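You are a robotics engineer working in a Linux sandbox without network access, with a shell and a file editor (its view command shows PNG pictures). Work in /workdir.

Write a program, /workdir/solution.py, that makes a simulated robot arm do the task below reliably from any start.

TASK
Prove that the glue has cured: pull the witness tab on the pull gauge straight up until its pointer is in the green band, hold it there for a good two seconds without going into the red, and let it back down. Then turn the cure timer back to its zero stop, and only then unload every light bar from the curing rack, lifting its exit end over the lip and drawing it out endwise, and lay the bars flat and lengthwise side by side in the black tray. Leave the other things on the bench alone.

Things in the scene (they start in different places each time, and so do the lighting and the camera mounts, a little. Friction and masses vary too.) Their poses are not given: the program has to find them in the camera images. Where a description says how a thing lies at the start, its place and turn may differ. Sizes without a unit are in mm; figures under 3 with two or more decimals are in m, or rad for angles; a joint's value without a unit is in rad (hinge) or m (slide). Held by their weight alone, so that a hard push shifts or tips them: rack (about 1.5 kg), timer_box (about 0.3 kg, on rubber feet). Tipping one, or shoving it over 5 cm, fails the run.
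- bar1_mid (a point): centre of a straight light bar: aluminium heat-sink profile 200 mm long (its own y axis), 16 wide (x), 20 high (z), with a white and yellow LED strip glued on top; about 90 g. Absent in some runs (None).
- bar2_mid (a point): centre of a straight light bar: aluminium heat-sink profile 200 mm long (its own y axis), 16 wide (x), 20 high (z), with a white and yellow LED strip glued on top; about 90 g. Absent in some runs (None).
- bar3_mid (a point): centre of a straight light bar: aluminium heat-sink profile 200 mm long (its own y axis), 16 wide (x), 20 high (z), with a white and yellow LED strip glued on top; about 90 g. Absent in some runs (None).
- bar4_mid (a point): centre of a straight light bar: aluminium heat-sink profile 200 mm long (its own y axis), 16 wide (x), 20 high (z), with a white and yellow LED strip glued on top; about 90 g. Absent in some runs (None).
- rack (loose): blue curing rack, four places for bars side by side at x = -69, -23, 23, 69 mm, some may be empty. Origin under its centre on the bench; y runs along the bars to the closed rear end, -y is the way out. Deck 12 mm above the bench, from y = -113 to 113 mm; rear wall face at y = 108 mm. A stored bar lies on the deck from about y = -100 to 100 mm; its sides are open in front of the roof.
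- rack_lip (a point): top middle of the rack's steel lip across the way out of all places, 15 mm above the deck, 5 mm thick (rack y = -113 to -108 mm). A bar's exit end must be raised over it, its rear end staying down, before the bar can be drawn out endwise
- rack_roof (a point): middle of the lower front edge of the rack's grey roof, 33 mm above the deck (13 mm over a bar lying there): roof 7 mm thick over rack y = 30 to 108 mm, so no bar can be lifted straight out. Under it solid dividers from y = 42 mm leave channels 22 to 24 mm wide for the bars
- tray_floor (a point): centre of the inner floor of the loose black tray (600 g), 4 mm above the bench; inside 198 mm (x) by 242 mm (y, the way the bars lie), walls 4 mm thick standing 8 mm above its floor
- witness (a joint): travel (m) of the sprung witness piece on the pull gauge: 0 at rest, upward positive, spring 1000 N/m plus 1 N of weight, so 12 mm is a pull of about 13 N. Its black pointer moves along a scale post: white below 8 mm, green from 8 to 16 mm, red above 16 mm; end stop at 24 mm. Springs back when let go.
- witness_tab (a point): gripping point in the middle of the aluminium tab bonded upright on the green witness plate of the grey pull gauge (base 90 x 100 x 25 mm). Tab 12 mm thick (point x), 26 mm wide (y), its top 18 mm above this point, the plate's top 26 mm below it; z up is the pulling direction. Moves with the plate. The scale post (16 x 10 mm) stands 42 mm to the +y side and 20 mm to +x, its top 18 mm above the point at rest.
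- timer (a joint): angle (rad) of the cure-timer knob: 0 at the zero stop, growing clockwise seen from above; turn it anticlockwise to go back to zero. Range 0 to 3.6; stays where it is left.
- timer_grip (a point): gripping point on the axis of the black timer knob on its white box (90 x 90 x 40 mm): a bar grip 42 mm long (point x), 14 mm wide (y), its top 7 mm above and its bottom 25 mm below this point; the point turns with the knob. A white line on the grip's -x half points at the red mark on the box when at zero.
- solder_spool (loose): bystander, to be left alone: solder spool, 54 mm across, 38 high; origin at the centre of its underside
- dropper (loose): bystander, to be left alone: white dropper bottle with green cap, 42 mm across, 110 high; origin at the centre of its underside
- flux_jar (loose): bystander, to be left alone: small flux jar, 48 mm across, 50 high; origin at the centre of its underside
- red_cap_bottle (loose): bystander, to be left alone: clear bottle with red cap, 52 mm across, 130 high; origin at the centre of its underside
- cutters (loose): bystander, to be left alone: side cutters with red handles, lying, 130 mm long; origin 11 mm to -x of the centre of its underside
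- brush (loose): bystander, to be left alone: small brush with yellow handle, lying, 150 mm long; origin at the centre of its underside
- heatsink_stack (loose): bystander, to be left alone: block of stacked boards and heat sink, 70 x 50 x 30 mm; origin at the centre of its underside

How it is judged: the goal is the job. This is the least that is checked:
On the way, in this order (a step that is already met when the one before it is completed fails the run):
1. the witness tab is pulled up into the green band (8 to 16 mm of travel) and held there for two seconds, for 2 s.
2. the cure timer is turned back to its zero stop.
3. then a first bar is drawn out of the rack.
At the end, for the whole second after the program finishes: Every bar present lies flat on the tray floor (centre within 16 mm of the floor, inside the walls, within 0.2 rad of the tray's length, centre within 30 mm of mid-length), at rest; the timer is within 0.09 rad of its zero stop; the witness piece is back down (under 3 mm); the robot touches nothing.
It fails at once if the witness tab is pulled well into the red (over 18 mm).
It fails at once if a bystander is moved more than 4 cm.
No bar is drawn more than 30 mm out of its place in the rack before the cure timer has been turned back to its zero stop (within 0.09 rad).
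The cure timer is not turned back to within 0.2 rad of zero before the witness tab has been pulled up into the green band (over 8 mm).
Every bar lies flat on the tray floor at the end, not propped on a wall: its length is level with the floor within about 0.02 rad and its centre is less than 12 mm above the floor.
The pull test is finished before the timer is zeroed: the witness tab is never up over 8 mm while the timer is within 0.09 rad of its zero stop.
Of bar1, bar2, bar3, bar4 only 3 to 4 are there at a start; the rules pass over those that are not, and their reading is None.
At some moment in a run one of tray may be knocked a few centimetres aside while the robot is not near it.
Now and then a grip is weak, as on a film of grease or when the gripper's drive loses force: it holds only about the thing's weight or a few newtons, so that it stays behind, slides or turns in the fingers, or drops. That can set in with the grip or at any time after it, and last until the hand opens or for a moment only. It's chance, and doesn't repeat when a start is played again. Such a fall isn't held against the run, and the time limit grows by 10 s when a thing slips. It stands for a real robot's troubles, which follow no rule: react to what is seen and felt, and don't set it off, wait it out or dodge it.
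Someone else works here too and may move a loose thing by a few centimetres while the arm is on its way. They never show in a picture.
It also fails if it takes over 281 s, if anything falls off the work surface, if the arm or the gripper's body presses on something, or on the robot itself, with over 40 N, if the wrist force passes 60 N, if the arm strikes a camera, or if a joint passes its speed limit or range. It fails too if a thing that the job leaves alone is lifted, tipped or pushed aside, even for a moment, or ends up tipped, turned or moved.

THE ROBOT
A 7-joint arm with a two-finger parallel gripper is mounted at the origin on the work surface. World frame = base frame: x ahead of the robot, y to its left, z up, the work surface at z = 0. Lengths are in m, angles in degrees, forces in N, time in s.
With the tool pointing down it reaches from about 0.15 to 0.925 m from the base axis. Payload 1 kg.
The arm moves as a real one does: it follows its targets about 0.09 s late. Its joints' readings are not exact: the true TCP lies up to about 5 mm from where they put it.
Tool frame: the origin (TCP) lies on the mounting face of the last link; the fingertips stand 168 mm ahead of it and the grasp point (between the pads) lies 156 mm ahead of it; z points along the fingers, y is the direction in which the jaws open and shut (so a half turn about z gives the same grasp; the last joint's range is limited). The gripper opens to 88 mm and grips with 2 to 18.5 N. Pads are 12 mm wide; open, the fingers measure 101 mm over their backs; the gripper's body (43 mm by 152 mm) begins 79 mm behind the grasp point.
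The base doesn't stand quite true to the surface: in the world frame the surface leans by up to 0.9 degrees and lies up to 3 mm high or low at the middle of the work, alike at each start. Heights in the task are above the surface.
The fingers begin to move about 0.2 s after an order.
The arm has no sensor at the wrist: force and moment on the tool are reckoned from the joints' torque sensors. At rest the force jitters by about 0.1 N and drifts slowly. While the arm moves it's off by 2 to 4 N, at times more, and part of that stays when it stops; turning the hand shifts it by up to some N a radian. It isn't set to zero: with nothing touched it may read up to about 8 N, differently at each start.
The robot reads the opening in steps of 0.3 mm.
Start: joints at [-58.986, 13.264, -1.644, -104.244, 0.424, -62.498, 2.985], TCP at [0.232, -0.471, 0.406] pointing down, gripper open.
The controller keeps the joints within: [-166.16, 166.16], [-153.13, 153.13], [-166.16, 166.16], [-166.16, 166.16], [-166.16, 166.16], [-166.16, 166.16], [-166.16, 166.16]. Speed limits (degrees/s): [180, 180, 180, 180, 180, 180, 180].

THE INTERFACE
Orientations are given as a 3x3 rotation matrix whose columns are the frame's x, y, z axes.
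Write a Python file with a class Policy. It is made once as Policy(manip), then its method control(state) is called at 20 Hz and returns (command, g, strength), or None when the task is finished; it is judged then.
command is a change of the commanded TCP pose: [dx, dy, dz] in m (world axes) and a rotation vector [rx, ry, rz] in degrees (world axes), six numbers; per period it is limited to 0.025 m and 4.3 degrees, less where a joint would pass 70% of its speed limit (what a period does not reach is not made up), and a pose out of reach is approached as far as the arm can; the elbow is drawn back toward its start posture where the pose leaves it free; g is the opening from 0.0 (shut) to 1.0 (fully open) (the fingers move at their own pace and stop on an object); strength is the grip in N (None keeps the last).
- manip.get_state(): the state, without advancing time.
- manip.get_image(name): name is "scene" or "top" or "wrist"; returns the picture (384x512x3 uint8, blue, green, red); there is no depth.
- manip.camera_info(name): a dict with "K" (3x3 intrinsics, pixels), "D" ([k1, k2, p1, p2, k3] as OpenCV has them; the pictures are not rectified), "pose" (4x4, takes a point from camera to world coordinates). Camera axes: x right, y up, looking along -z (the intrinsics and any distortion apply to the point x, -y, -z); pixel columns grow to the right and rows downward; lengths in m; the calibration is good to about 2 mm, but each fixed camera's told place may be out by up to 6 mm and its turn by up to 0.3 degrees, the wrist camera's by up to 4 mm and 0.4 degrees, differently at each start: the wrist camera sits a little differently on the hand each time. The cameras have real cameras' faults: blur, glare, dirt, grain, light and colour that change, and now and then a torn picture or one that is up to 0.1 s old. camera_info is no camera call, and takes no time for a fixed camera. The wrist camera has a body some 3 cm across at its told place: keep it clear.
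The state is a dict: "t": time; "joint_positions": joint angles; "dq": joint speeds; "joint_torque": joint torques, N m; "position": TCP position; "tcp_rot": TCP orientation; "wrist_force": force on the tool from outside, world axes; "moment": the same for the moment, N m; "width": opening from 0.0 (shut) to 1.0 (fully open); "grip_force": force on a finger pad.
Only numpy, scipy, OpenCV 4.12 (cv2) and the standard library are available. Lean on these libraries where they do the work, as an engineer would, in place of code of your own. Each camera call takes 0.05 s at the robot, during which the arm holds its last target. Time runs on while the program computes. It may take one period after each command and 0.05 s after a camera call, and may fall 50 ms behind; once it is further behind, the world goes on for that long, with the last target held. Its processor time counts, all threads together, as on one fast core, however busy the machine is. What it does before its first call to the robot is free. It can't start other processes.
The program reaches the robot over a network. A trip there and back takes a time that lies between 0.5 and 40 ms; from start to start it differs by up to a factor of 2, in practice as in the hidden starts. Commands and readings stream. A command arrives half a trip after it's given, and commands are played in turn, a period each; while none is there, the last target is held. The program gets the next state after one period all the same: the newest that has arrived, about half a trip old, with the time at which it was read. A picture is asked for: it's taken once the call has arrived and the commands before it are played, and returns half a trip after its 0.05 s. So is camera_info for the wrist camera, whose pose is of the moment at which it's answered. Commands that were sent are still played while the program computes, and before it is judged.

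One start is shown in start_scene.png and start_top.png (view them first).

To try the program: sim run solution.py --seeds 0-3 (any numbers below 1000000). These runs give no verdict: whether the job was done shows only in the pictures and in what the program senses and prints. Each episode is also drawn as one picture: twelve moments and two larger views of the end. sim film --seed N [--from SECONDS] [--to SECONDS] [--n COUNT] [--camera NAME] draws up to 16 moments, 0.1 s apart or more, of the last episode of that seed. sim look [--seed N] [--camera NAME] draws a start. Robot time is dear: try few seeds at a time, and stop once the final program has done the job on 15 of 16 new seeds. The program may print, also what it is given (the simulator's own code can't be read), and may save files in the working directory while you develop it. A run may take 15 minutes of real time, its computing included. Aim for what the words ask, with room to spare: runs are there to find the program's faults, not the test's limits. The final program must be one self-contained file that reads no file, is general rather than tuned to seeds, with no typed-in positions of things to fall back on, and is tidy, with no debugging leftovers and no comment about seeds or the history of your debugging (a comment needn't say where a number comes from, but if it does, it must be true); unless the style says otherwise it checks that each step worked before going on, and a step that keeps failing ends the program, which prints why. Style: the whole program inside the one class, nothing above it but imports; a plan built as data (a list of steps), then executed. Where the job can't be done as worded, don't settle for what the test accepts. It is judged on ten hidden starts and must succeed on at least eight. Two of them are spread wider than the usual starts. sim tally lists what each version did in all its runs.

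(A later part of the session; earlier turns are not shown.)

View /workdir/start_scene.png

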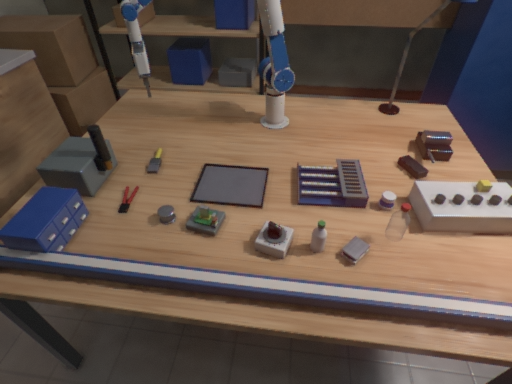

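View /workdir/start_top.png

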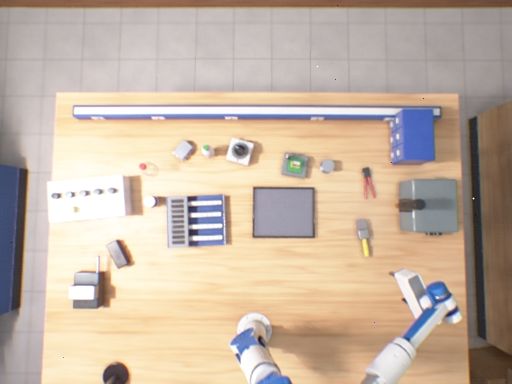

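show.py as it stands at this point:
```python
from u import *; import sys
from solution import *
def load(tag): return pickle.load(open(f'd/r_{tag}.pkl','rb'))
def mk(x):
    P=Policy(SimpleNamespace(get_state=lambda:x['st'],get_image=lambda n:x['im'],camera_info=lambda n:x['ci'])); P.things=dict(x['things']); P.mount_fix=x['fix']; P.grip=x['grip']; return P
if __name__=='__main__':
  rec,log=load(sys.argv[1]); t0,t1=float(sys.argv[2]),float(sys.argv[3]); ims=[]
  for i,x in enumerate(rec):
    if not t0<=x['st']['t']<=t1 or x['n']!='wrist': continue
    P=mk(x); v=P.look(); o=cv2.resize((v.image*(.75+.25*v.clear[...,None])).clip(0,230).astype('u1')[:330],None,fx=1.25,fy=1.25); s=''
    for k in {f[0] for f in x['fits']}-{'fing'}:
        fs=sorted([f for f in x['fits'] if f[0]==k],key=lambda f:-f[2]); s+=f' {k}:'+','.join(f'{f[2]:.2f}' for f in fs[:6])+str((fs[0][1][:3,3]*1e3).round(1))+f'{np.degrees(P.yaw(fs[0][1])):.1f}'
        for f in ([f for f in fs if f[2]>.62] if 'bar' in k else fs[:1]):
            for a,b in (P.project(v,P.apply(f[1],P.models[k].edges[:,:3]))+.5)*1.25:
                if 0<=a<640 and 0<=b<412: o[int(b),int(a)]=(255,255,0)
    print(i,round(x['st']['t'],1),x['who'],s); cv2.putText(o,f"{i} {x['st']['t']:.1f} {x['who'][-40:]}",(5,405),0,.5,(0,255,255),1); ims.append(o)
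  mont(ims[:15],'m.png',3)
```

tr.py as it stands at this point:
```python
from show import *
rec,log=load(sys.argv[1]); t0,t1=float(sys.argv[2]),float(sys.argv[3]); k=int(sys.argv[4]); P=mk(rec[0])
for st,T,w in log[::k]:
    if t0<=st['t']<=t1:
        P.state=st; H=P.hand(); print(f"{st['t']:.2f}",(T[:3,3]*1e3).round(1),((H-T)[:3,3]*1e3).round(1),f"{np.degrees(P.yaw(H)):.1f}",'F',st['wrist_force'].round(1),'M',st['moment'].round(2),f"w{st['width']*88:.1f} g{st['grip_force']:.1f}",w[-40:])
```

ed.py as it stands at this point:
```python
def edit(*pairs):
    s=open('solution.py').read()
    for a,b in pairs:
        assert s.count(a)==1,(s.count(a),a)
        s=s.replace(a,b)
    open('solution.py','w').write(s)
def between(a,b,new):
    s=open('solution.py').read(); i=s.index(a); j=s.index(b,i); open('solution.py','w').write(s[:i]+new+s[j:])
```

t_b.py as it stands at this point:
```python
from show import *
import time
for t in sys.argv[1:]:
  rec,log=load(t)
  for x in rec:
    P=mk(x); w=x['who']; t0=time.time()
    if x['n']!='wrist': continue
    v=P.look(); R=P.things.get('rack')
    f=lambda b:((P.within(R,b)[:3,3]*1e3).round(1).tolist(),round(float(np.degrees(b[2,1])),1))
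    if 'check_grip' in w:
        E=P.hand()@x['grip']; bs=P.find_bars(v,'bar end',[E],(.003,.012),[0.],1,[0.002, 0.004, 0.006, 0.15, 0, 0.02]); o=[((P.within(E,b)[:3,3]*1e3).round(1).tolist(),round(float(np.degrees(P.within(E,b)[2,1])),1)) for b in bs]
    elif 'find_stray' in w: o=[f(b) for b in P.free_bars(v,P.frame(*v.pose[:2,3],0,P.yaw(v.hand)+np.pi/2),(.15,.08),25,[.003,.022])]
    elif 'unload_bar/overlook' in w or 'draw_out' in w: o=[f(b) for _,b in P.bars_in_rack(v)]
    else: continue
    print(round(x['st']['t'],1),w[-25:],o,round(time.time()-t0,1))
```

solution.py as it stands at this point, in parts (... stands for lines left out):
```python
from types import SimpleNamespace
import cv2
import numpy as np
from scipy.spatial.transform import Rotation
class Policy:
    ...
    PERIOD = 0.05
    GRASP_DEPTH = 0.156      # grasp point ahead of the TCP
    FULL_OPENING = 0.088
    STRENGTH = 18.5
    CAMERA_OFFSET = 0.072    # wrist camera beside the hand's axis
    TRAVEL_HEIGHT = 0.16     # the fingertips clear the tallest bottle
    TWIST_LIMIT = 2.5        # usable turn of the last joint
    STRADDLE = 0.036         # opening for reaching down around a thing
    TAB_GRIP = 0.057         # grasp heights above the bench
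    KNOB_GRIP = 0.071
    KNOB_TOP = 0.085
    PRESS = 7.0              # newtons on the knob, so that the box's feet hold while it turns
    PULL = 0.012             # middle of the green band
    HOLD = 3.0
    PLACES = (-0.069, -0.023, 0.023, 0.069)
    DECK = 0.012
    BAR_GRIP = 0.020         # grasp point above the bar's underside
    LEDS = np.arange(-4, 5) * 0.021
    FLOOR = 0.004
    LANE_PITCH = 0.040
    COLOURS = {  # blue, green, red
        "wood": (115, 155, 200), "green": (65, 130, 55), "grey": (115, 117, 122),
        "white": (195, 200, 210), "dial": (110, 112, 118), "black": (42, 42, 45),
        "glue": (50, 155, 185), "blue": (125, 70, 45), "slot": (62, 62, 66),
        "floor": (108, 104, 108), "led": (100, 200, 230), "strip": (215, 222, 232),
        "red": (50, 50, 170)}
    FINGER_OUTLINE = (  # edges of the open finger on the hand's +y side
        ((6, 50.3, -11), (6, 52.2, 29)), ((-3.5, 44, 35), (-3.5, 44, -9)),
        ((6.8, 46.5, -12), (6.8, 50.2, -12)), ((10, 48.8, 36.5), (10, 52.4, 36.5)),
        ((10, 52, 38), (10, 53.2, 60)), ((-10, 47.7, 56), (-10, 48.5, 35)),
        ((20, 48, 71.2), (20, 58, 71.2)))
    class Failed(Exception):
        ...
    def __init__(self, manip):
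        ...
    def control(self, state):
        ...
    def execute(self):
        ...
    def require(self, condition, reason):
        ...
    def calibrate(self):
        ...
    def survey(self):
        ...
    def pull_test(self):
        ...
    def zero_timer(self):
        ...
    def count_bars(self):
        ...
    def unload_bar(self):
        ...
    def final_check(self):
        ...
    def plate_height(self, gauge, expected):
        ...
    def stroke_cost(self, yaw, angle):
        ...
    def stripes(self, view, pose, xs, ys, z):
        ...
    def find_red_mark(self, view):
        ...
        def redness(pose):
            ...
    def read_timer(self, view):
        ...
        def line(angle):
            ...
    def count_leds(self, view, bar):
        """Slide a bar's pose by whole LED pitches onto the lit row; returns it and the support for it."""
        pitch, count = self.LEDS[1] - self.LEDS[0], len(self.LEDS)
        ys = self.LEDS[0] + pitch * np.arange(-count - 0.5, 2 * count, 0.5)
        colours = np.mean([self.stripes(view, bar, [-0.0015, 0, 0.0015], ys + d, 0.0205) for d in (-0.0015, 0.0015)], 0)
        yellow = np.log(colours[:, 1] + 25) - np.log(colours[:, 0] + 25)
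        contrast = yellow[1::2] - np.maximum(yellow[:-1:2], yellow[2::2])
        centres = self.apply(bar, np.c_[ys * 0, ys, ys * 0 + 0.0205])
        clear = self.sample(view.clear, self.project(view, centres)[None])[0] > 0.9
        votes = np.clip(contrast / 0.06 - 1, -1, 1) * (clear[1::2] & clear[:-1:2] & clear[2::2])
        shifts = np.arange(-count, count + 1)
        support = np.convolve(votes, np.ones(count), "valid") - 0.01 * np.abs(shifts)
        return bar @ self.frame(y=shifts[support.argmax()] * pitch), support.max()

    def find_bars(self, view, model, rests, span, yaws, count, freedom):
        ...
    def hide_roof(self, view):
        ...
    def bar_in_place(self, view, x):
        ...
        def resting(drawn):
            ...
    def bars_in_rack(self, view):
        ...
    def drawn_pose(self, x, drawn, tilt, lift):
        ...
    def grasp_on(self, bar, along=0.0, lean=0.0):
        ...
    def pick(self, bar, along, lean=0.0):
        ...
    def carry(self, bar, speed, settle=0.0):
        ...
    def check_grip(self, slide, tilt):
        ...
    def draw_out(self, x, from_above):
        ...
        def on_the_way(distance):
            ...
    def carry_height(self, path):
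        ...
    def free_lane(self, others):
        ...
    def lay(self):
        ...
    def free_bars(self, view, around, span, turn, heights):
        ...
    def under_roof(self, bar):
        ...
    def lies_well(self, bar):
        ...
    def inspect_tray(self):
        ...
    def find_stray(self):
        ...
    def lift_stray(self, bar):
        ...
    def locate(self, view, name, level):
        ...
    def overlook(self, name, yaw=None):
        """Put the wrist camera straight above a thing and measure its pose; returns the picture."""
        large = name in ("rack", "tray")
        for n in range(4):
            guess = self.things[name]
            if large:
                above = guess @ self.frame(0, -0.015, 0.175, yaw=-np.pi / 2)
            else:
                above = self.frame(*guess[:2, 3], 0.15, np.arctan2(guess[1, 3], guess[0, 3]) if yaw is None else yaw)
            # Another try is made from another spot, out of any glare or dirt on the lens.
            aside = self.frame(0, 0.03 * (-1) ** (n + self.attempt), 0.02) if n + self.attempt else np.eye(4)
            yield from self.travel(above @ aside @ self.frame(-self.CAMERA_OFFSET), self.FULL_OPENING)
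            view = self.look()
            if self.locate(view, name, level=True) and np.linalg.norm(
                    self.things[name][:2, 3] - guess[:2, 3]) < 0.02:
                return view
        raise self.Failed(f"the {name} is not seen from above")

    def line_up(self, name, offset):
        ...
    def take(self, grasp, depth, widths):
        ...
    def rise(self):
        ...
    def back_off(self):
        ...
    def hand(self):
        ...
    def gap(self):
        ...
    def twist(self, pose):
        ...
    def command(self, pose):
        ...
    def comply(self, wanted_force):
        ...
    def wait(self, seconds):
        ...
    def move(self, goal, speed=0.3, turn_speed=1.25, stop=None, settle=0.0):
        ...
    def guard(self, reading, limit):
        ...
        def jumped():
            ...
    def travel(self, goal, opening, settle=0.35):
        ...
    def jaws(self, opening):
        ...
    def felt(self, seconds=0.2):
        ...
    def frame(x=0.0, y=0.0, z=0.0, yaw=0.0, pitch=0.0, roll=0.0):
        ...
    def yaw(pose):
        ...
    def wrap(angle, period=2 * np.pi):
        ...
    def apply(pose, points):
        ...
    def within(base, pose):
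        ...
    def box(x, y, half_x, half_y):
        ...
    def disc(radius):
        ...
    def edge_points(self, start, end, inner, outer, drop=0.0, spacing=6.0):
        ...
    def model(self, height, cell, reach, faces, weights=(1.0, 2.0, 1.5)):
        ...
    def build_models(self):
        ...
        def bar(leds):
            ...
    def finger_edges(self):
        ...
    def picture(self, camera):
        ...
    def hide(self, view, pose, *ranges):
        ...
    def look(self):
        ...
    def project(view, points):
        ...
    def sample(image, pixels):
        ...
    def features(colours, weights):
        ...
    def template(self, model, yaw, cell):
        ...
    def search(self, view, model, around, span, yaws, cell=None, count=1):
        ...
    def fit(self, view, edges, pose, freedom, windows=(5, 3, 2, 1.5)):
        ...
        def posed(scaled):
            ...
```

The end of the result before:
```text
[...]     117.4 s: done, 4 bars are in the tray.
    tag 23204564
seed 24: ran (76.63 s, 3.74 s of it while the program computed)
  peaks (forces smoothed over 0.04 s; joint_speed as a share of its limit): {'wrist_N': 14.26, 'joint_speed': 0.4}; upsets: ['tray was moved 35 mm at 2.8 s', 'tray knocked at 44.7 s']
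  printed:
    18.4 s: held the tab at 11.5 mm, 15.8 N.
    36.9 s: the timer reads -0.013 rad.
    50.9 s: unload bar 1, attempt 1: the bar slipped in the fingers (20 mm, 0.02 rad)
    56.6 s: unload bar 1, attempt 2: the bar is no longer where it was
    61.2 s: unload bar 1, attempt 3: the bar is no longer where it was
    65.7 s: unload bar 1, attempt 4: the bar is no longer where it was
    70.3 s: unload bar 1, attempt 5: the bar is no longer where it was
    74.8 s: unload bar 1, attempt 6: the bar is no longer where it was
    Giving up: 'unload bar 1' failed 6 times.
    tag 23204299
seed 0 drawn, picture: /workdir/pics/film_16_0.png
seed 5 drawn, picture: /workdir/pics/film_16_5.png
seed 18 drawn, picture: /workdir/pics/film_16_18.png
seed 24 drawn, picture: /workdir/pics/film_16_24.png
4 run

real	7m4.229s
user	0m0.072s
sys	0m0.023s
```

```bash
cd /workdir; python3 show.py 23204860 45 75; python3 tr.py 23204860 60 66.5 3; cp m.png m1.png; python3 show.py 23204858 84 95;python3 tr.py 23204858 85 90 3
```

View /workdir/m1.png

View /workdir/pics/film_16_18.png

```text
15 45.5 unload_bar/draw_out/check_grip/look  bar end:1.00,1.00[432.8 198.8  28.8]-5.7
16 47.3 unload_bar/draw_out/check_grip/look  bar end:1.00,1.00[424.  112.3  33. ]-5.8
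17 50.0 unload_bar/lay/check_grip/look  tray:0.98,0.98,0.57,0.52[ 430.2 -126.1    1.2]5.5 bar end:1.00,1.00[ 371.5 -132.8   50.8]5.9
18 55.1 unload_bar/inspect_tray/overlook/look  tray:0.94,0.58,0.48[ 431.6 -127.3    1.3]5.6 bar:1.00,1.00,1.00,1.00,0.92,0.89[ 373.4 -132.9    5.5]5.6
19 57.0 unload_bar/overlook/look  bar end:1.00,1.00,1.00,1.00,1.00,1.00[480.2 193.7  14.3]-6.1 rack:0.98,0.67,0.41[503.2 190.6   2.3]-6.0
20 58.8 unload_bar/draw_out/look  bar end:1.00,1.00[478.6 194.3  14.3]-6.1
21 62.5 unload_bar/draw_out/check_grip/look  bar end:1.00,1.00[479.3 195.7  28.4]-6.0
22 64.3 unload_bar/draw_out/check_grip/look  bar end:1.00,0.80[470.2 107.1  32.8]-6.1
23 67.9 unload_bar/overlook/look  bar end:1.00,1.00,1.00,1.00,1.00,1.00[480.6 171.4  22.6]-6.2 rack:0.99,0.68,0.68[503.3 190.6   2.7]-6.0
24 69.7 unload_bar/draw_out/look  bar end:1.00,1.00,1.00,0.93,0.90,0.70[471.7 108.7  27.6]-6.3
25 71.8 unload_bar/overlook/look  bar end:1.00,1.00,1.00,1.00,1.00,1.00[481.  170.6  21.7]-6.5 rack:0.99,0.98,0.67[503.2 190.1   1.8]-5.9
26 74.2 unload_bar/draw_out/look  bar end:1.00,1.00,1.00,0.95,0.95,0.70[471.6 108.9  26.6]-6.1
60.08 [478.6 194.2  42.4] [ 0.1 -0.5  3.8] -96.1 F [ 4.6  1.6 -3.7] M [ 0.36 -0.6   0.16] w36.0 g0.0 unload_bar/draw_out/pick/take/move
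60.23 [478.6 194.2  38.6] [ 0.1 -0.5  3.8] -96.1 F [ 3.1  2.2 -2.9] M [ 0.41 -0.43  0.15] w36.0 g0.0 unload_bar/draw_out/pick/take/move
60.38 [478.6 194.2  34.9] [ 0.1 -0.5  3.8] -96.1 F [ 2.9  2.6 -3.8] M [ 0.53 -0.33  0.17] w36.0 g0.0 unload_bar/draw_out/pick/take/move
60.53 [478.6 194.2  34.3] [-0.  -0.5  0.9] -96.1 F [ 4.1  1.4 -3.7] M [ 0.33 -0.54  0.15] w36.0 g0.0 unload_bar/draw_out/pick/take/wait
60.68 [478.6 194.2  34.3] [-0.1 -0.6  0.2] -96.1 F [ 3.8  1.2 -3. ] M [ 0.28 -0.49  0.12] w36.0 g0.0 unload_bar/draw_out/pick/take/wait
60.83 [478.6 194.2  34.3] [-0.2 -0.6  0.2] -96.1 F [ 3.8  0.9 -3.3] M [ 0.25 -0.53  0.12] w36.0 g0.0 unload_bar/draw_out/pick/take/felt
60.98 [478.6 194.2  34.3] [-0.3 -0.7  0.3] -96.1 F [ 4.3  1.  -3. ] M [ 0.23 -0.59  0.11] w36.0 g0.0 unload_bar/draw_out/pick/take/jaws/wait
61.13 [478.6 194.2  34.3] [-0.4 -0.7  0.3] -96.1 F [ 4.3  0.8 -3.5] M [ 0.2  -0.57  0.13] w32.8 g0.0 unload_bar/draw_out/pick/take/jaws/wait
61.28 [478.6 194.2  34.3] [-0.6 -0.8  0.1] -96.1 F [ 4.   0.9 -3.3] M [ 0.24 -0.56  0.13] w15.8 g18.5 unload_bar/draw_out/pick/take/jaws/wait
61.43 [478.6 194.3  34.8] [-0.4 -0.8 -0.3] -96.1 F [ 3.8  1.  -3.7] M [ 0.25 -0.55  0.13] w15.8 g18.5 unload_bar/draw_out/carry/move
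61.58 [478.7 194.9  37.5] [-0.5 -1.4 -2.4] -96.1 F [ 3.3  1.8 -6.1] M [ 0.42 -0.36  0.15] w15.8 g18.5 unload_bar/draw_out/carry/move
61.73 [478.8 195.5  40.3] [-0.  -1.1 -2.3] -96.0 F [ 3.5  1.  -7.7] M [ 0.33 -0.32  0.12] w15.8 g18.5 unload_bar/draw_out/carry/move
61.88 [478.9 196.2  43.1] [-0.1 -0.8 -2.2] -96.0 F [ 4.   2.9 -8. ] M [ 0.74 -0.4   0.25] w15.8 g18.5 unload_bar/draw_out/carry/move
62.03 [479.1 196.8  45.8] [-0.1 -0.8 -2.2] -96.0 F [ 4.4  2.5 -7.3] M [ 0.66 -0.48  0.26] w15.8 g18.5 unload_bar/draw_out/carry/move
62.18 [479.2 197.3  48.1] [-0.  -0.8 -1.7] -96.0 F [ 3.1  1.7 -7.5] M [ 0.58 -0.28  0.19] w15.8 g18.5 unload_bar/draw_out/carry/move
62.33 [479.2 197.3  48.1] [0.2 0.1 0.3] -95.9 F [ 1.9  1.3 -7.1] M [ 0.46 -0.1   0.12] w15.8 g18.5 unload_bar/draw_out/carry/move/wait
62.48 [479.  195.8  48.2] [0.2 1.3 0.4] -95.9 F [ 1.8  0.7 -7.1] M [ 0.49 -0.08  0.12] w15.8 g18.5 unload_bar/draw_out/carry/move
62.69 [478.1 187.2  48.6] [ 1.2  8.7 -0.2] -95.9 F [ 2.5  1.6 -6.7] M [ 0.55 -0.18  0.15] w15.8 g18.5 unload_bar/draw_out/carry/move
62.84 [477.2 178.5  49. ] [ 0.8  8.  -0.7] -95.9 F [ 3.3  3.9 -6.6] M [ 0.93 -0.32  0.29] w15.8 g18.5 unload_bar/draw_out/carry/move
62.99 [476.3 169.8  49.5] [ 0.9  7.5 -0.3] -96.0 F [ 2.9  4.1 -6. ] M [ 0.96 -0.29  0.31] w15.8 g18.5 unload_bar/draw_out/carry/move
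63.14 [475.4 161.1  49.9] [ 0.9  7.4 -0. ] -96.0 F [ 4.1  3.5 -4.6] M [ 0.82 -0.57  0.31] w15.8 g18.5 unload_bar/draw_out/carry/move
63.29 [474.5 152.5  50.3] [0.9 7.4 0. ] -96.0 F [ 4.2  3.7 -6.3] M [ 0.93 -0.53  0.34] w15.8 g18.5 unload_bar/draw_out/carry/move
63.44 [473.6 143.8  50.7] [0.9 7.4 0. ] -96.0 F [ 3.5  4.1 -5.9] M [ 0.96 -0.35  0.31] w15.8 g18.5 unload_bar/draw_out/carry/move
63.59 [472.7 135.1  51.2] [0.9 7.4 0. ] -96.0 F [ 4.3  3.2 -5.7] M [ 0.82 -0.47  0.3 ] w15.8 g18.5 unload_bar/draw_out/carry/move
63.74 [471.7 126.4  51.6] [0.9 7.4 0. ] -96.0 F [ 3.1  3.  -6.6] M [ 0.8  -0.34  0.26] w15.8 g18.5 unload_bar/draw_out/carry/move
63.89 [470.8 117.8  52. ] [0.9 7.4 0. ] -96.0 F [ 4.   3.8 -6.4] M [ 0.94 -0.47  0.33] w15.8 g18.5 unload_bar/draw_out/carry/move
64.04 [470.1 110.5  52.3] [0.8 6.  0.1] -96.0 F [ 4.   3.5 -6.1] M [ 0.91 -0.47  0.32] w15.8 g18.5 unload_bar/draw_out/carry/move
64.19 [470.1 110.5  52.3] [-0.  -0.7  0.4] -96.0 F [ 2.7  2.5 -5.4] M [ 0.77 -0.26  0.24] w15.8 g18.5 unload_bar/draw_out/carry/move/wait
64.34 [470.1 110.5  51.9] [ 0.1 -1.   1. ] -96.0 F [ 2.3  2.9 -5.3] M [ 0.75 -0.26  0.24] w15.8 g18.5 back_off/move
64.56 [470.1 110.5  48.9] [ 0.6 -0.9  3.9] -96.0 F [ 2.1  2.7 -4.9] M [ 0.69 -0.21  0.2 ] w15.8 g18.5 back_off/move
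64.71 [470.1 110.5  46. ] [ 0.6 -1.   4.2] -96.0 F [ 3.1  2.  -4.9] M [ 0.61 -0.35  0.23] w15.8 g18.5 back_off/move
64.86 [470.1 110.5  43. ] [ 0.6 -0.8  3.8] -96.0 F [ 2.7  1.6 -2.5] M [ 0.6  -0.32  0.22] w15.8 g18.5 back_off/move
65.01 [470.1 110.5  46. ] [ 0.8 -0.8 -0.1] -96.0 F [1.7 1.9 2.9] M [ 0.51 -0.13  0.2 ] w15.8 g18.5 back_off/jaws/wait
65.16 [470.1 110.5  46. ] [ 0.6 -0.7  0. ] -96.0 F [ 3.3  1.5 -1.8] M [ 0.56 -0.42  0.2 ] w15.8 g18.5 back_off/jaws/wait
65.31 [470.1 110.5  46. ] [-0.1 -0.5 -0.3] -95.9 F [ 3.   1.8 -4.2] M [ 0.6  -0.38  0.24] w26.6 g0.0 back_off/jaws/wait
65.46 [470.1 110.5  46. ] [-0.2 -0.5 -0.2] -96.0 F [ 3.3  2.  -4.1] M [ 0.57 -0.38  0.23] w27.7 g0.0 back_off/jaws/wait
65.61 [470.1 110.5  57.3] [ -0.4  -0.6 -10.6] -96.0 F [ 3.8  1.8 -5. ] M [ 0.58 -0.46  0.24] w27.7 g0.0 back_off/rise/move
65.76 [470.1 110.5  83.6] [ -1.9  -1.5 -25. ] -96.0 F [ 2.5  0.5 -7. ] M [ 0.49 -0.13  0.14] w27.7 g0.0 back_off/rise/move
65.91 [470.1 110.5 111.8] [ -0.8  -1.4 -26.1] -96.0 F [ 4.7  1.1 -6.8] M [ 0.57 -0.53  0.27] w27.7 g0.0 back_off/rise/move
66.06 [470.1 110.5 134.4] [ -0.4  -1.7 -20.1] -96.1 F [ 3.2  1.4 -6.9] M [ 0.65 -0.26  0.22] w27.7 g0.0 back_off/rise/move
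66.21 [470.1 110.5 141.3] [ 0.3 -1.7 -5.4] -96.1 F [ 3.4  2.2 -5.7] M [ 0.73 -0.38  0.27] w27.7 g0.0 unload_bar/overlook/travel/move
66.36 [470.1 110.5 148.8] [-0.3 -1.5 -6.3] -96.1 F [ 3.8  1.9 -5.7] M [ 0.63 -0.41  0.27] w27.7 g0.0 unload_bar/overlook/travel/move
28 87.0 unload_bar/draw_out/check_grip/look  bar end:1.00,1.00[540.  285.   28.4]-2.1
29 88.9 unload_bar/draw_out/check_grip/look  bar end:0.95,0.82[536.7 194.8  32.7]-2.1
30 92.4 unload_bar/overlook/look  bar end:1.00,1.00,0.90,0.80,0.38,0.05[541.8 259.4  22.2]-2.5 rack:0.98,0.72,0.44[564.1 280.4   2.3]-2.3
31 94.4 unload_bar/draw_out/look  bar end:1.00,1.00,1.00,0.95,0.95,0.80[537.4 196.4  27.2]-2.2
85.00 [539.6 283.6  34. ] [ 0.1 -0.5  3.2] -92.4 F [ 2.  -3.4  2.2] M [-0.81 -0.93 -0.79] w36.0 g0.0 unload_bar/draw_out/pick/take/move
85.15 [539.6 283.6  34. ] [-0.1 -0.6  0.3] -92.4 F [ 2.2 -3.9  1.8] M [-0.92 -1.05 -0.87] w36.0 g0.0 unload_bar/draw_out/pick/take/wait
85.30 [539.6 283.6  34. ] [-0.1 -0.6  0.2] -92.4 F [ 2.5 -3.7  1.7] M [-0.89 -1.1  -0.87] w36.0 g0.0 unload_bar/draw_out/pick/take/felt
85.45 [539.6 283.6  34. ] [-0.2 -0.6  0.2] -92.4 F [ 2.7 -3.5  1.6] M [-0.9  -1.12 -0.89] w36.0 g0.0 unload_bar/draw_out/pick/take/jaws/wait
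85.60 [539.6 283.6  34. ] [-0.3 -0.7  0.2] -92.4 F [ 2.7 -3.3  1.7] M [-0.84 -1.12 -0.85] w36.0 g0.0 unload_bar/draw_out/pick/take/jaws/wait
85.75 [539.6 283.6  34. ] [-0.4 -0.7  0.3] -92.4 F [ 2.8 -3.3  1.7] M [-0.82 -1.14 -0.83] w25.9 g0.0 unload_bar/draw_out/pick/take/jaws/wait
85.90 [539.6 283.6  34. ] [-0.4 -0.8  0.2] -92.4 F [ 2.3 -3.4  2.2] M [-0.85 -1.13 -0.86] w15.8 g18.5 unload_bar/draw_out/pick/take/jaws/wait
86.05 [539.6 283.9  35.3] [-0.3 -1.  -1.2] -92.4 F [ 2.7 -3.2  1.6] M [-0.81 -1.13 -0.84] w15.8 g18.5 unload_bar/draw_out/carry/move
86.20 [539.7 284.5  38.1] [-0.3 -1.5 -2.6] -92.4 F [ 2.2 -3.1 -0.8] M [-0.93 -0.79 -0.78] w15.8 g18.5 unload_bar/draw_out/carry/move
86.35 [539.8 285.1  40.8] [-0.1 -0.9 -2.3] -92.3 F [ 1.6 -3.7 -2.3] M [-1.31 -0.31 -0.81] w15.8 g18.5 unload_bar/draw_out/carry/move
86.50 [539.9 285.8  43.6] [-0.1 -0.7 -2.2] -92.3 F [ 2.1 -3.5 -3.5] M [-1.29 -0.28 -0.79] w15.8 g18.5 unload_bar/draw_out/carry/move
86.65 [539.9 286.4  46.3] [-0.1 -0.8 -2.2] -92.2 F [ 1.5 -3.1 -3.7] M [-1.13 -0.08 -0.67] w15.8 g18.5 unload_bar/draw_out/carry/move
86.80 [540.  286.7  47.7] [ 0.  -0.6 -0.8] -92.2 F [ 1.  -3.4 -4.2] M [-1.26  0.25 -0.65] w15.8 g18.5 unload_bar/draw_out/carry/move/wait
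86.95 [540.  286.7  47.7] [0.1 0.1 0.4] -92.2 F [ 1.2 -3.8 -4.2] M [-1.39  0.11 -0.76] w15.8 g18.5 unload_bar/draw_out/carry/move/wait
87.17 [539.8 282.3  47.9] [0.2 4.3 0.2] -92.2 F [ 1.5 -3.8 -3.8] M [-1.28 -0.04 -0.73] w15.8 g18.5 unload_bar/draw_out/carry/move
87.32 [539.5 273.4  48.3] [ 0.4  9.3 -0.7] -92.1 F [ 1.5 -1.7 -3.8] M [-0.67 -0.01 -0.39] w15.8 g18.5 unload_bar/draw_out/carry/move
87.47 [539.1 264.6  48.8] [ 0.2  7.9 -0.7] -92.2 F [ 1.6 -0.7 -1.5] M [-0.19 -0.4  -0.23] w15.8 g18.5 unload_bar/draw_out/carry/move
87.62 [538.8 255.7  49.2] [ 0.4  7.6 -0.2] -92.2 F [ 0.4 -2.1 -2.4] M [-0.68  0.11 -0.39] w15.8 g18.5 unload_bar/draw_out/carry/move
87.77 [538.4 246.9  49.6] [ 0.4  7.5 -0. ] -92.2 F [ 0.1 -1.3 -2.8] M [-0.46  0.24 -0.22] w15.8 g18.5 unload_bar/draw_out/carry/move
87.92 [538.1 238.1  50. ] [0.4 7.5 0. ] -92.2 F [ 1.7 -1.3 -3.6] M [-0.46 -0.15 -0.29] w15.8 g18.5 unload_bar/draw_out/carry/move
88.07 [537.8 229.2  50.5] [0.4 7.6 0. ] -92.2 F [ 1.3 -2.1 -2.6] M [-0.62 -0.14 -0.4 ] w15.8 g18.5 unload_bar/draw_out/carry/move
88.22 [537.4 220.4  50.9] [0.4 7.6 0. ] -92.2 F [ 1.  -2.6 -2.5] M [-0.78 -0.09 -0.46] w15.8 g18.5 unload_bar/draw_out/carry/move
88.37 [537.1 211.6  51.3] [0.4 7.6 0. ] -92.2 F [ 1.4 -0.9 -1.8] M [-0.22 -0.28 -0.21] w15.8 g18.5 unload_bar/draw_out/carry/move
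88.52 [536.7 202.7  51.7] [0.4 7.6 0. ] -92.2 F [ 1.3 -0.6 -1.8] M [-0.14 -0.35 -0.17] w15.8 g18.5 unload_bar/draw_out/carry/move
88.67 [536.6 198.3  51.9] [0.2 3.2 0.3] -92.2 F [ 2.3 -0.3 -1.6] M [ 0.03 -0.65 -0.12] w15.8 g18.5 unload_bar/draw_out/carry/move/wait
88.82 [536.6 198.3  51.9] [ 0.1 -1.   0.5] -92.3 F [ 2.4 -0.4 -2.8] M [-0.13 -0.47 -0.19] w15.8 g18.5 unload_bar/draw_out/carry/move/wait
89.03 [536.6 198.3  50.4] [ 0.2 -1.1  2. ] -92.2 F [ 2.5 -0.4 -2.7] M [-0.15 -0.48 -0.19] w15.8 g18.5 back_off/move
89.18 [536.6 198.3  47.5] [ 0.9 -0.7  4.6] -92.2 F [ 2.1 -0.5 -2.1] M [-0.18 -0.52 -0.25] w15.8 g18.5 back_off/move
89.33 [536.6 198.3  44.5] [ 0.6 -0.9  4.2] -92.2 F [ 2.3 -2.4 -0.1] M [-0.61 -0.82 -0.5 ] w15.8 g18.5 back_off/move
89.48 [536.6 198.3  46.5] [ 0.8 -1.1 -0.8] -92.3 F [ 1.9 -2.4  2.9] M [-0.57 -0.75 -0.49] w15.8 g18.5 back_off/jaws/wait
89.63 [536.6 198.3  46.5] [ 0.2 -0.9 -0.6] -92.2 F [ 2.1 -2.2  0.7] M [-0.53 -0.65 -0.48] w15.8 g18.5 back_off/jaws/wait
89.78 [536.6 198.3  46.5] [-0.2 -0.6 -0.5] -92.2 F [ 2.  -2.   0.4] M [-0.58 -0.73 -0.44] w24.3 g0.0 back_off/jaws/wait
89.93 [536.6 198.3  46.5] [-0.1 -0.4 -0.1] -92.2 F [ 2.1 -2.4 -0.4] M [-0.78 -0.55 -0.54] w27.7 g0.0 back_off/jaws/wait
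```

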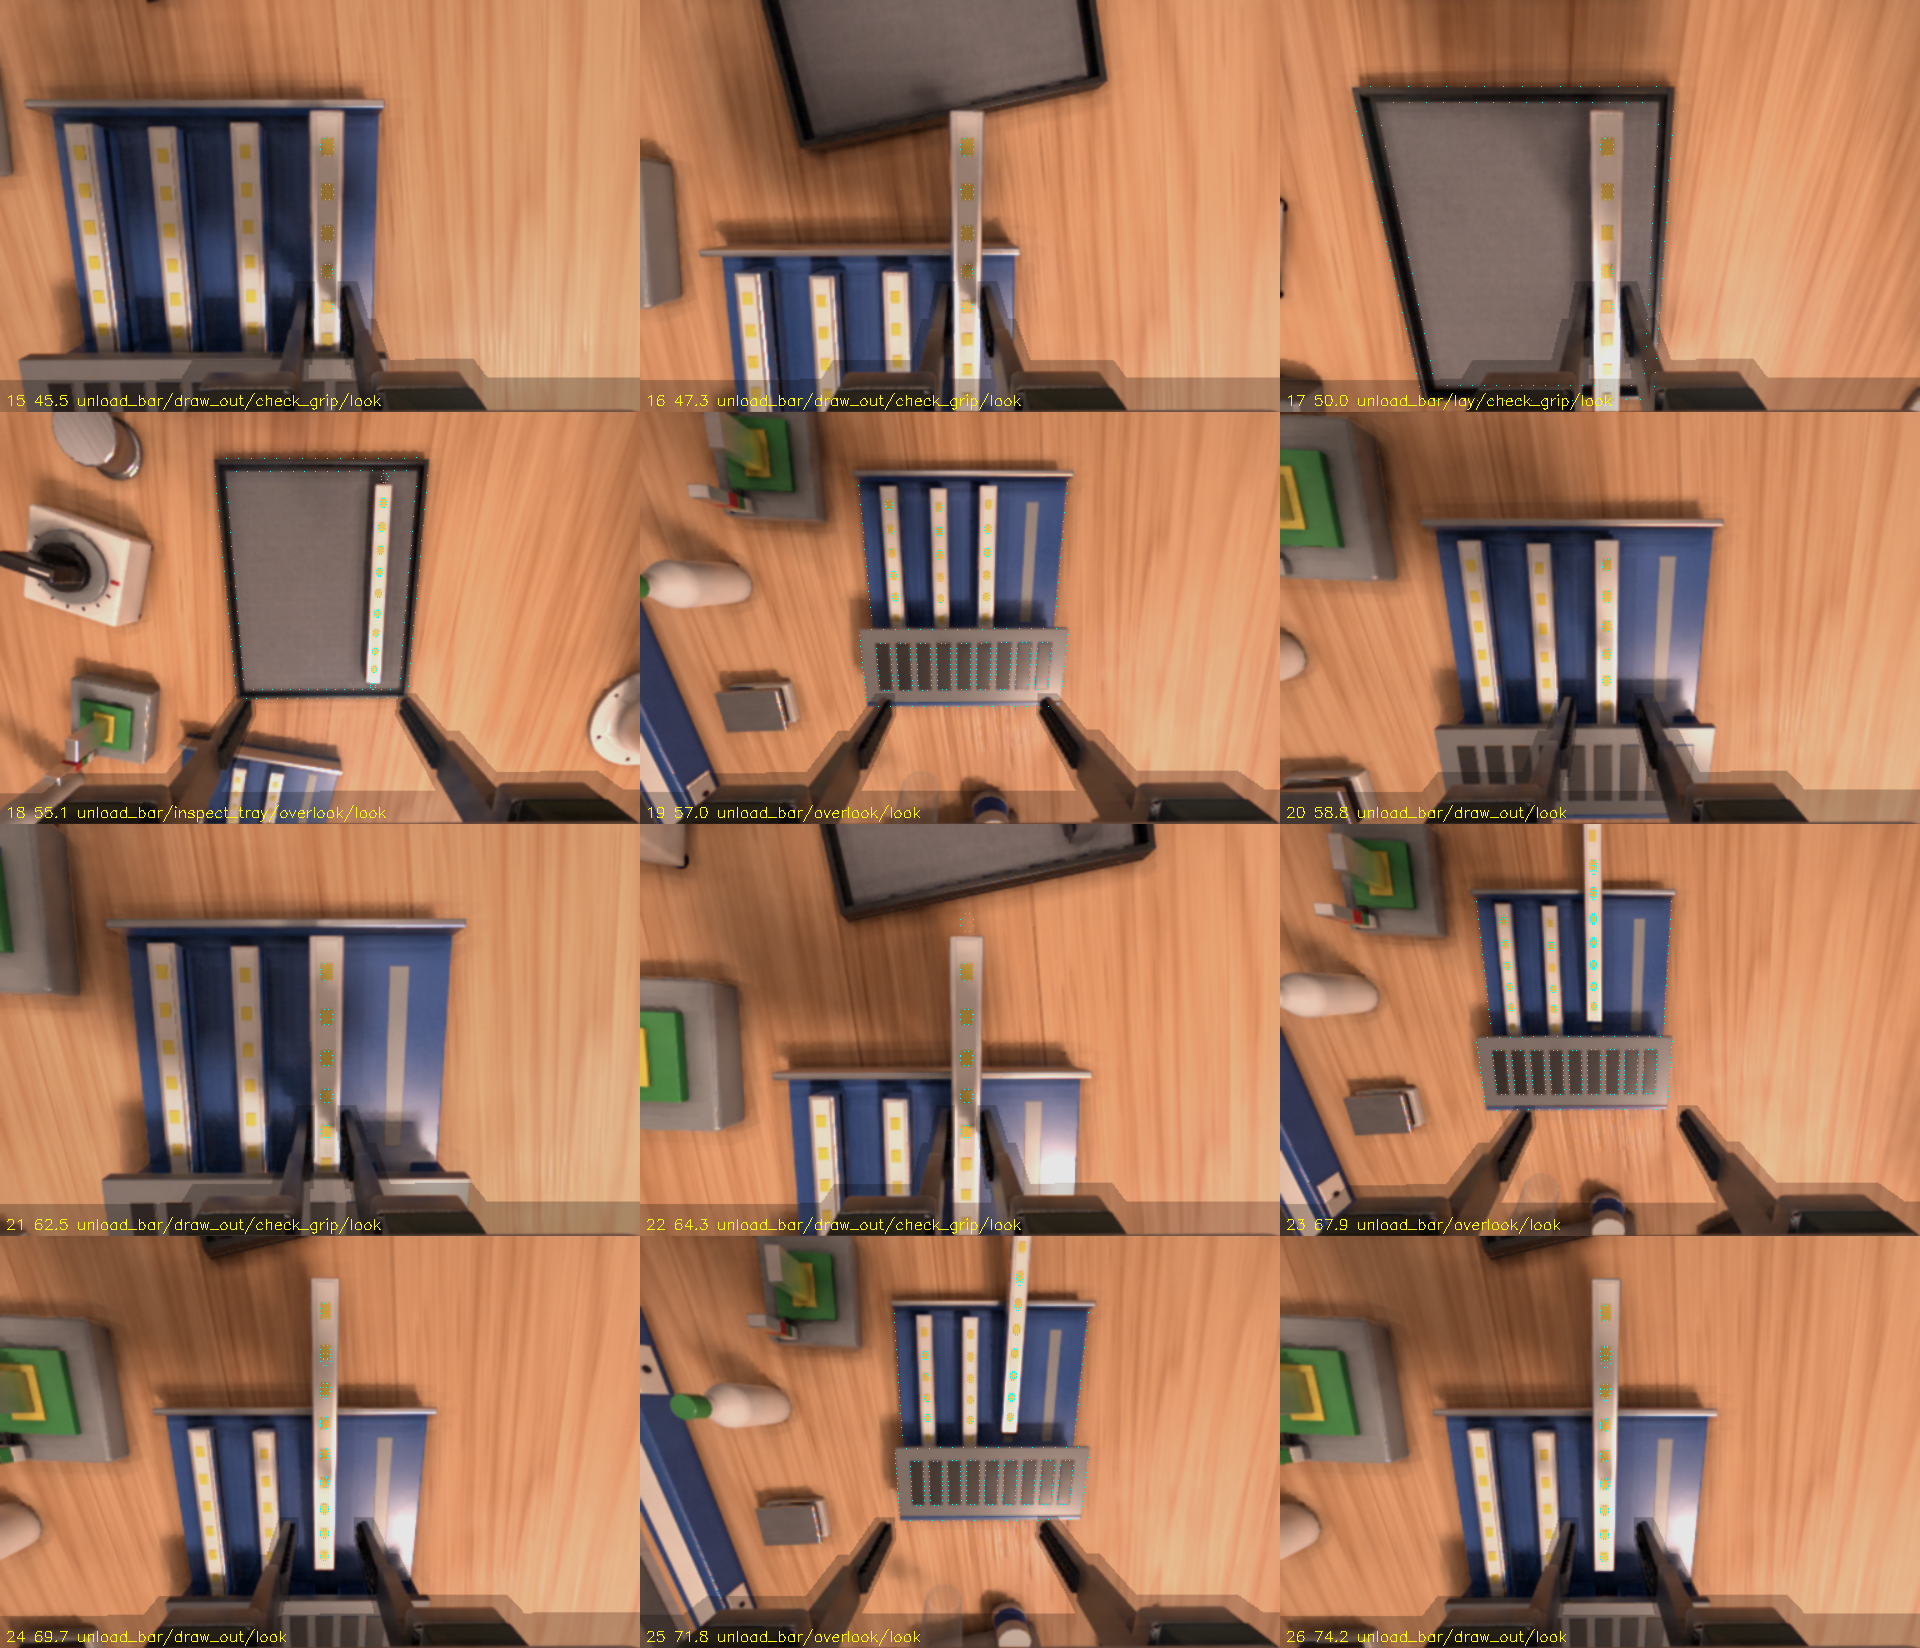

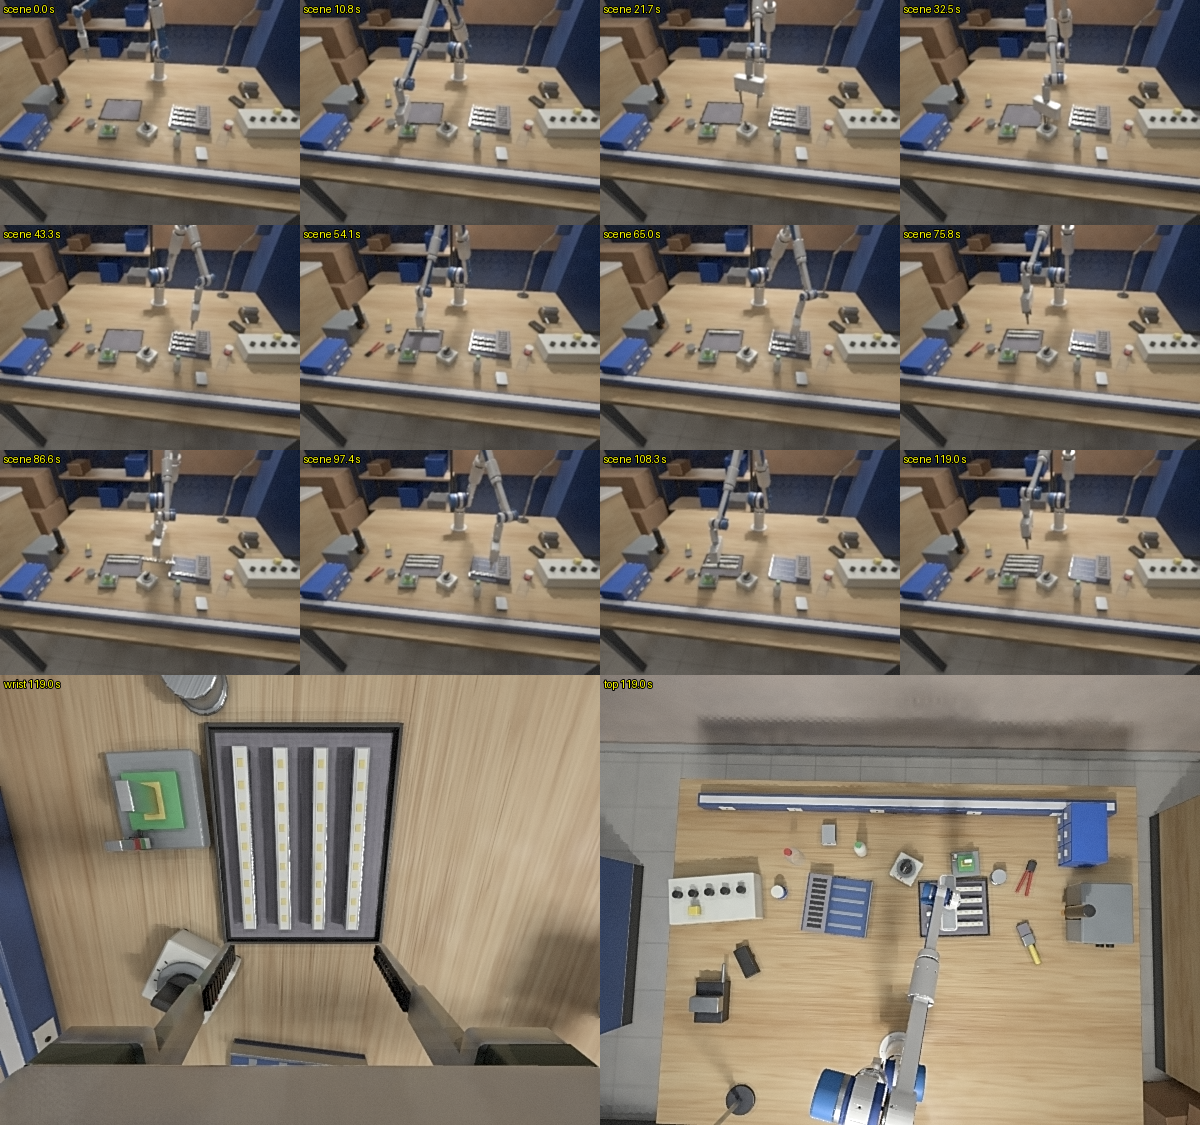

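```bash
cd /workdir; python3 - <<'E'
from ed import *
between('        ys = self.LEDS[0] + pitch','        shifts = np.arange(-count','''        ys = self.LEDS[0] + pitch * np.arange(-count, 2 * count)

        def yellow(x, y):
            pixels = self.project(view, self.apply(bar, np.stack(
                np.broadcast_arrays(x, ys[:, None] + y + np.linspace(-0.002, 0.002, 5), 0.0205), -1)))
            blue, green, _ = np.log(self.sample(view.image, pixels).mean(1) + 25).T
            return np.where(self.sample(view.clear, pixels).min(1) > 0.9, green - blue, np.nan)

        # An LED is yellower than the strip on every side of it; where it is hidden it has no vote.
        along = np.fmax(yellow(0, -0.009), yellow(0, 0.009))
        across = np.fmax(yellow(-0.0052, 0), yellow(0.0052, 0))
        votes = np.nan_to_num(np.clip((yellow(0, 0) - np.fmax(along, across)) / 0.05 - 1, -1, 1))
''')
edit(("self.frame(0, -0.015, 0.175, yaw=-np.pi / 2)","self.frame(0, -0.04 if name == \"rack\" else -0.01, 0.185, yaw=-np.pi / 2)"))
E
cat > t_b.py <<'E'
from show import *
import time
for t in sys.argv[1:]:
  rec,log=load(t); print(t)
  for x in rec:
    P=mk(x); w=x['who']; t0=time.time()
    if x['n']!='wrist': continue
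    v=P.look(); R=P.things.get('rack')
    f=lambda b:((P.within(R,b)[:3,3]*1e3).round(0).tolist(),round(float(P.count_leds(v,b)[1]),1))
    if 'check_grip' in w:
        E=P.hand()@x['grip']; bs=P.find_bars(v,'bar end',[E],(.003,.012),[0.],1,[0.002, 0.004, 0.006, 0.15, 0, 0.02]); o=[((P.within(E,b)[:3,3]*1e3).round(1).tolist(),round(float(np.degrees(P.within(E,b)[2,1])),1),f(b)[1]) for b in bs]
    elif 'inspect' in w: P.locate(v,'tray',True); R=P.things['tray']; o=[f(b) for b in P.free_bars(v,R,(.1,.03),10,[.004])]
    elif 'unload_bar/overlook' in w: o=[f(b) for _,b in P.bars_in_rack(v)]
    else: continue
    print(round(x['st']['t'],1),w[-25:],o)
E
python3 t_b.py 23204860 23204858 23204564 23204299
```

```text
23204860
40.0 unload_bar/overlook/look [([-69.0, -2.0, 12.0], 6.0), ([-23.0, 1.0, 12.0], 6.0), ([23.0, 3.0, 12.0], 6.0), ([69.0, 1.0, 12.0], 6.0)]
45.5 /draw_out/check_grip/look [([-0.3, 0.6, -0.1], 0.8, 5.0)]
47.3 /draw_out/check_grip/look [([-0.3, 0.5, -0.1], 0.6, 7.0)]
50.0 d_bar/lay/check_grip/look [([-0.2, 0.8, 0.1], 0.9, 7.0)]
55.1 nspect_tray/overlook/look [([-59.0, 0.0, 4.0], 9.0)]
57.0 unload_bar/overlook/look [([-23.0, 1.0, 12.0], 6.0), ([23.0, 3.0, 12.0], 6.0), ([69.0, 1.0, 12.0], 6.0)]
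62.5 /draw_out/check_grip/look [([0.3, 1.0, -0.3], 0.4, 5.0)]
64.3 /draw_out/check_grip/look [([0.3, 0.9, -0.2], 0.2, 7.0)]
67.9 unload_bar/overlook/look [([23.0, 3.0, 12.0], 6.0), ([69.0, 1.0, 12.0], 6.0)]
71.8 unload_bar/overlook/look [([23.0, 2.0, 12.0], 6.0), ([69.0, 0.0, 12.0], 6.0)]
75.9 unload_bar/overlook/look [([23.0, 3.0, 12.0], 6.0), ([69.0, 2.0, 12.0], 6.0)]
79.9 unload_bar/overlook/look [([23.0, 2.0, 12.0], 6.0), ([69.0, -0.0, 12.0], 6.0)]
83.9 unload_bar/overlook/look [([23.0, 4.0, 12.0], 6.0), ([69.0, 2.0, 12.0], 6.0)]
23204858
42.2 unload_bar/overlook/look [([-24.0, 2.0, 12.0], 6.0), ([23.0, -2.0, 12.0], 6.0), ([69.0, 1.0, 12.0], 6.0)]
47.7 /draw_out/check_grip/look [([0.4, 0.8, -0.2], -0.1, 6.0)]
49.6 /draw_out/check_grip/look [([0.4, 1.0, -0.2], 0.4, 6.0)]
54.1 d_bar/lay/check_grip/look [([0.5, 1.3, -0.4], 0.5, 6.0)]
59.8 nspect_tray/overlook/look [([61.0, 20.0, 3.0], 9.0)]
62.5 unload_bar/overlook/look [([-23.0, 2.0, 12.0], 6.0), ([23.0, -2.0, 12.0], 6.0)]
67.9 /draw_out/check_grip/look [([-0.0, 0.8, 0.0], 0.3, 6.0)]
69.7 /draw_out/check_grip/look [([0.0, 0.9, -0.0], 0.6, 6.0)]
73.7 d_bar/lay/check_grip/look [([0.1, 1.1, 0.1], 0.6, 6.0)]
78.9 nspect_tray/overlook/look [([20.0, 1.0, 3.0], 9.0), ([61.0, 20.0, 3.0], 9.0)]
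81.6 unload_bar/overlook/look [([-23.0, 2.0, 12.0], 6.0)]
87.0 /draw_out/check_grip/look [([-0.0, 0.8, 0.2], 0.4, 6.0)]
88.9 /draw_out/check_grip/look [([0.0, 0.9, 0.2], 0.6, 6.0)]
92.4 unload_bar/overlook/look []
96.5 unload_bar/overlook/look []
100.6 unload_bar/overlook/look []
104.6 unload_bar/overlook/look []
109.2 unload_bar/overlook/look []
23204564
41.9 unload_bar/overlook/look [([-69.0, 1.0, 12.0], 6.0), ([-23.0, 2.0, 12.0], 6.0), ([23.0, -1.0, 12.0], 6.0), ([69.0, -1.0, 12.0], 6.0)]
47.4 /draw_out/check_grip/look [([-0.4, 0.7, 0.2], 0.3, 5.0)]
49.3 /draw_out/check_grip/look [([0.1, 1.3, -1.2], 1.3, 7.0)]
52.6 d_bar/lay/check_grip/look [([0.2, 1.6, -1.3], 1.2, 7.0)]
57.8 nspect_tray/overlook/look [([-60.0, 0.0, 4.0], 9.0)]
60.1 unload_bar/overlook/look [([-23.0, 2.0, 12.0], 6.0), ([23.0, -1.0, 12.0], 6.0), ([69.0, -1.0, 12.0], 6.0)]
65.5 /draw_out/check_grip/look [([0.1, 1.4, -0.3], 1.0, 5.0)]
67.4 /draw_out/check_grip/look [([0.0, 1.4, -0.2], 1.0, 7.0)]
70.7 d_bar/lay/check_grip/look [([0.2, 1.4, -0.5], 0.6, 7.0)]
75.8 nspect_tray/overlook/look [([-18.0, 0.0, 3.0], 9.0), ([-60.0, 1.0, 3.0], 9.0)]
78.0 unload_bar/overlook/look [([23.0, -1.0, 12.0], 6.0), ([69.0, -1.0, 12.0], 6.0)]
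83.5 /draw_out/check_grip/look [([0.0, 1.0, 0.0], 0.8, 5.0)]
85.3 /draw_out/check_grip/look [([0.1, 1.0, 0.0], 0.7, 7.0)]
88.6 d_bar/lay/check_grip/look [([0.2, 1.0, -0.1], 0.7, 7.0)]
93.6 nspect_tray/overlook/look [([-18.0, 0.0, 4.0], 9.0), ([-60.0, 0.0, 3.0], 9.0), ([23.0, 0.0, 4.0], 9.0)]
96.0 unload_bar/overlook/look [([69.0, -1.0, 12.0], 6.0)]
101.5 /draw_out/check_grip/look [([0.5, 1.5, -0.6], 0.8, 5.0)]
103.4 /draw_out/check_grip/look [([0.4, 1.5, -0.7], 0.8, 7.0)]
107.1 d_bar/lay/check_grip/look [([0.1, 1.8, -0.7], 1.2, 7.0)]
112.7 nspect_tray/overlook/look [([-60.0, 1.0, 4.0], 9.0), ([-18.0, 0.0, 3.0], 9.0), ([65.0, -1.0, 4.0], 9.0), ([23.0, 1.0, 3.0], 9.0)]
117.4 nspect_tray/overlook/look [([-60.0, 0.0, 4.0], 9.0), ([-18.0, 0.0, 4.0], 9.0), ([65.0, -0.0, 4.0], 9.0), ([23.0, 0.0, 4.0], 9.0)]
23204299
43.6 unload_bar/overlook/look [([-70.0, -1.0, 12.0], 6.0), ([-23.0, 1.0, 12.0], 6.0), ([23.0, 1.0, 12.0], 6.0)]
49.0 /draw_out/check_grip/look [([-0.3, 0.9, -0.1], 0.9, 6.0)]
50.9 /draw_out/check_grip/look [([-0.3, 0.9, 0.0], 1.0, 6.0)]
54.3 unload_bar/overlook/look [([-23.0, 1.0, 12.0], 6.0), ([23.0, 1.0, 12.0], 6.0)]
58.8 unload_bar/overlook/look [([-23.0, 0.0, 12.0], 6.0), ([23.0, 0.0, 12.0], 6.0)]
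63.3 unload_bar/overlook/look [([-23.0, 2.0, 12.0], 6.0), ([23.0, 2.0, 12.0], 6.0)]
67.9 unload_bar/overlook/look [([-23.0, -0.0, 12.0], 6.0), ([23.0, -0.0, 12.0], 6.0)]
72.4 unload_bar/overlook/look [([-67.0, -63.0, 22.0], 8.2), ([-23.0, 2.0, 12.0], 6.0), ([23.0, 2.0, 12.0], 6.0)]
```

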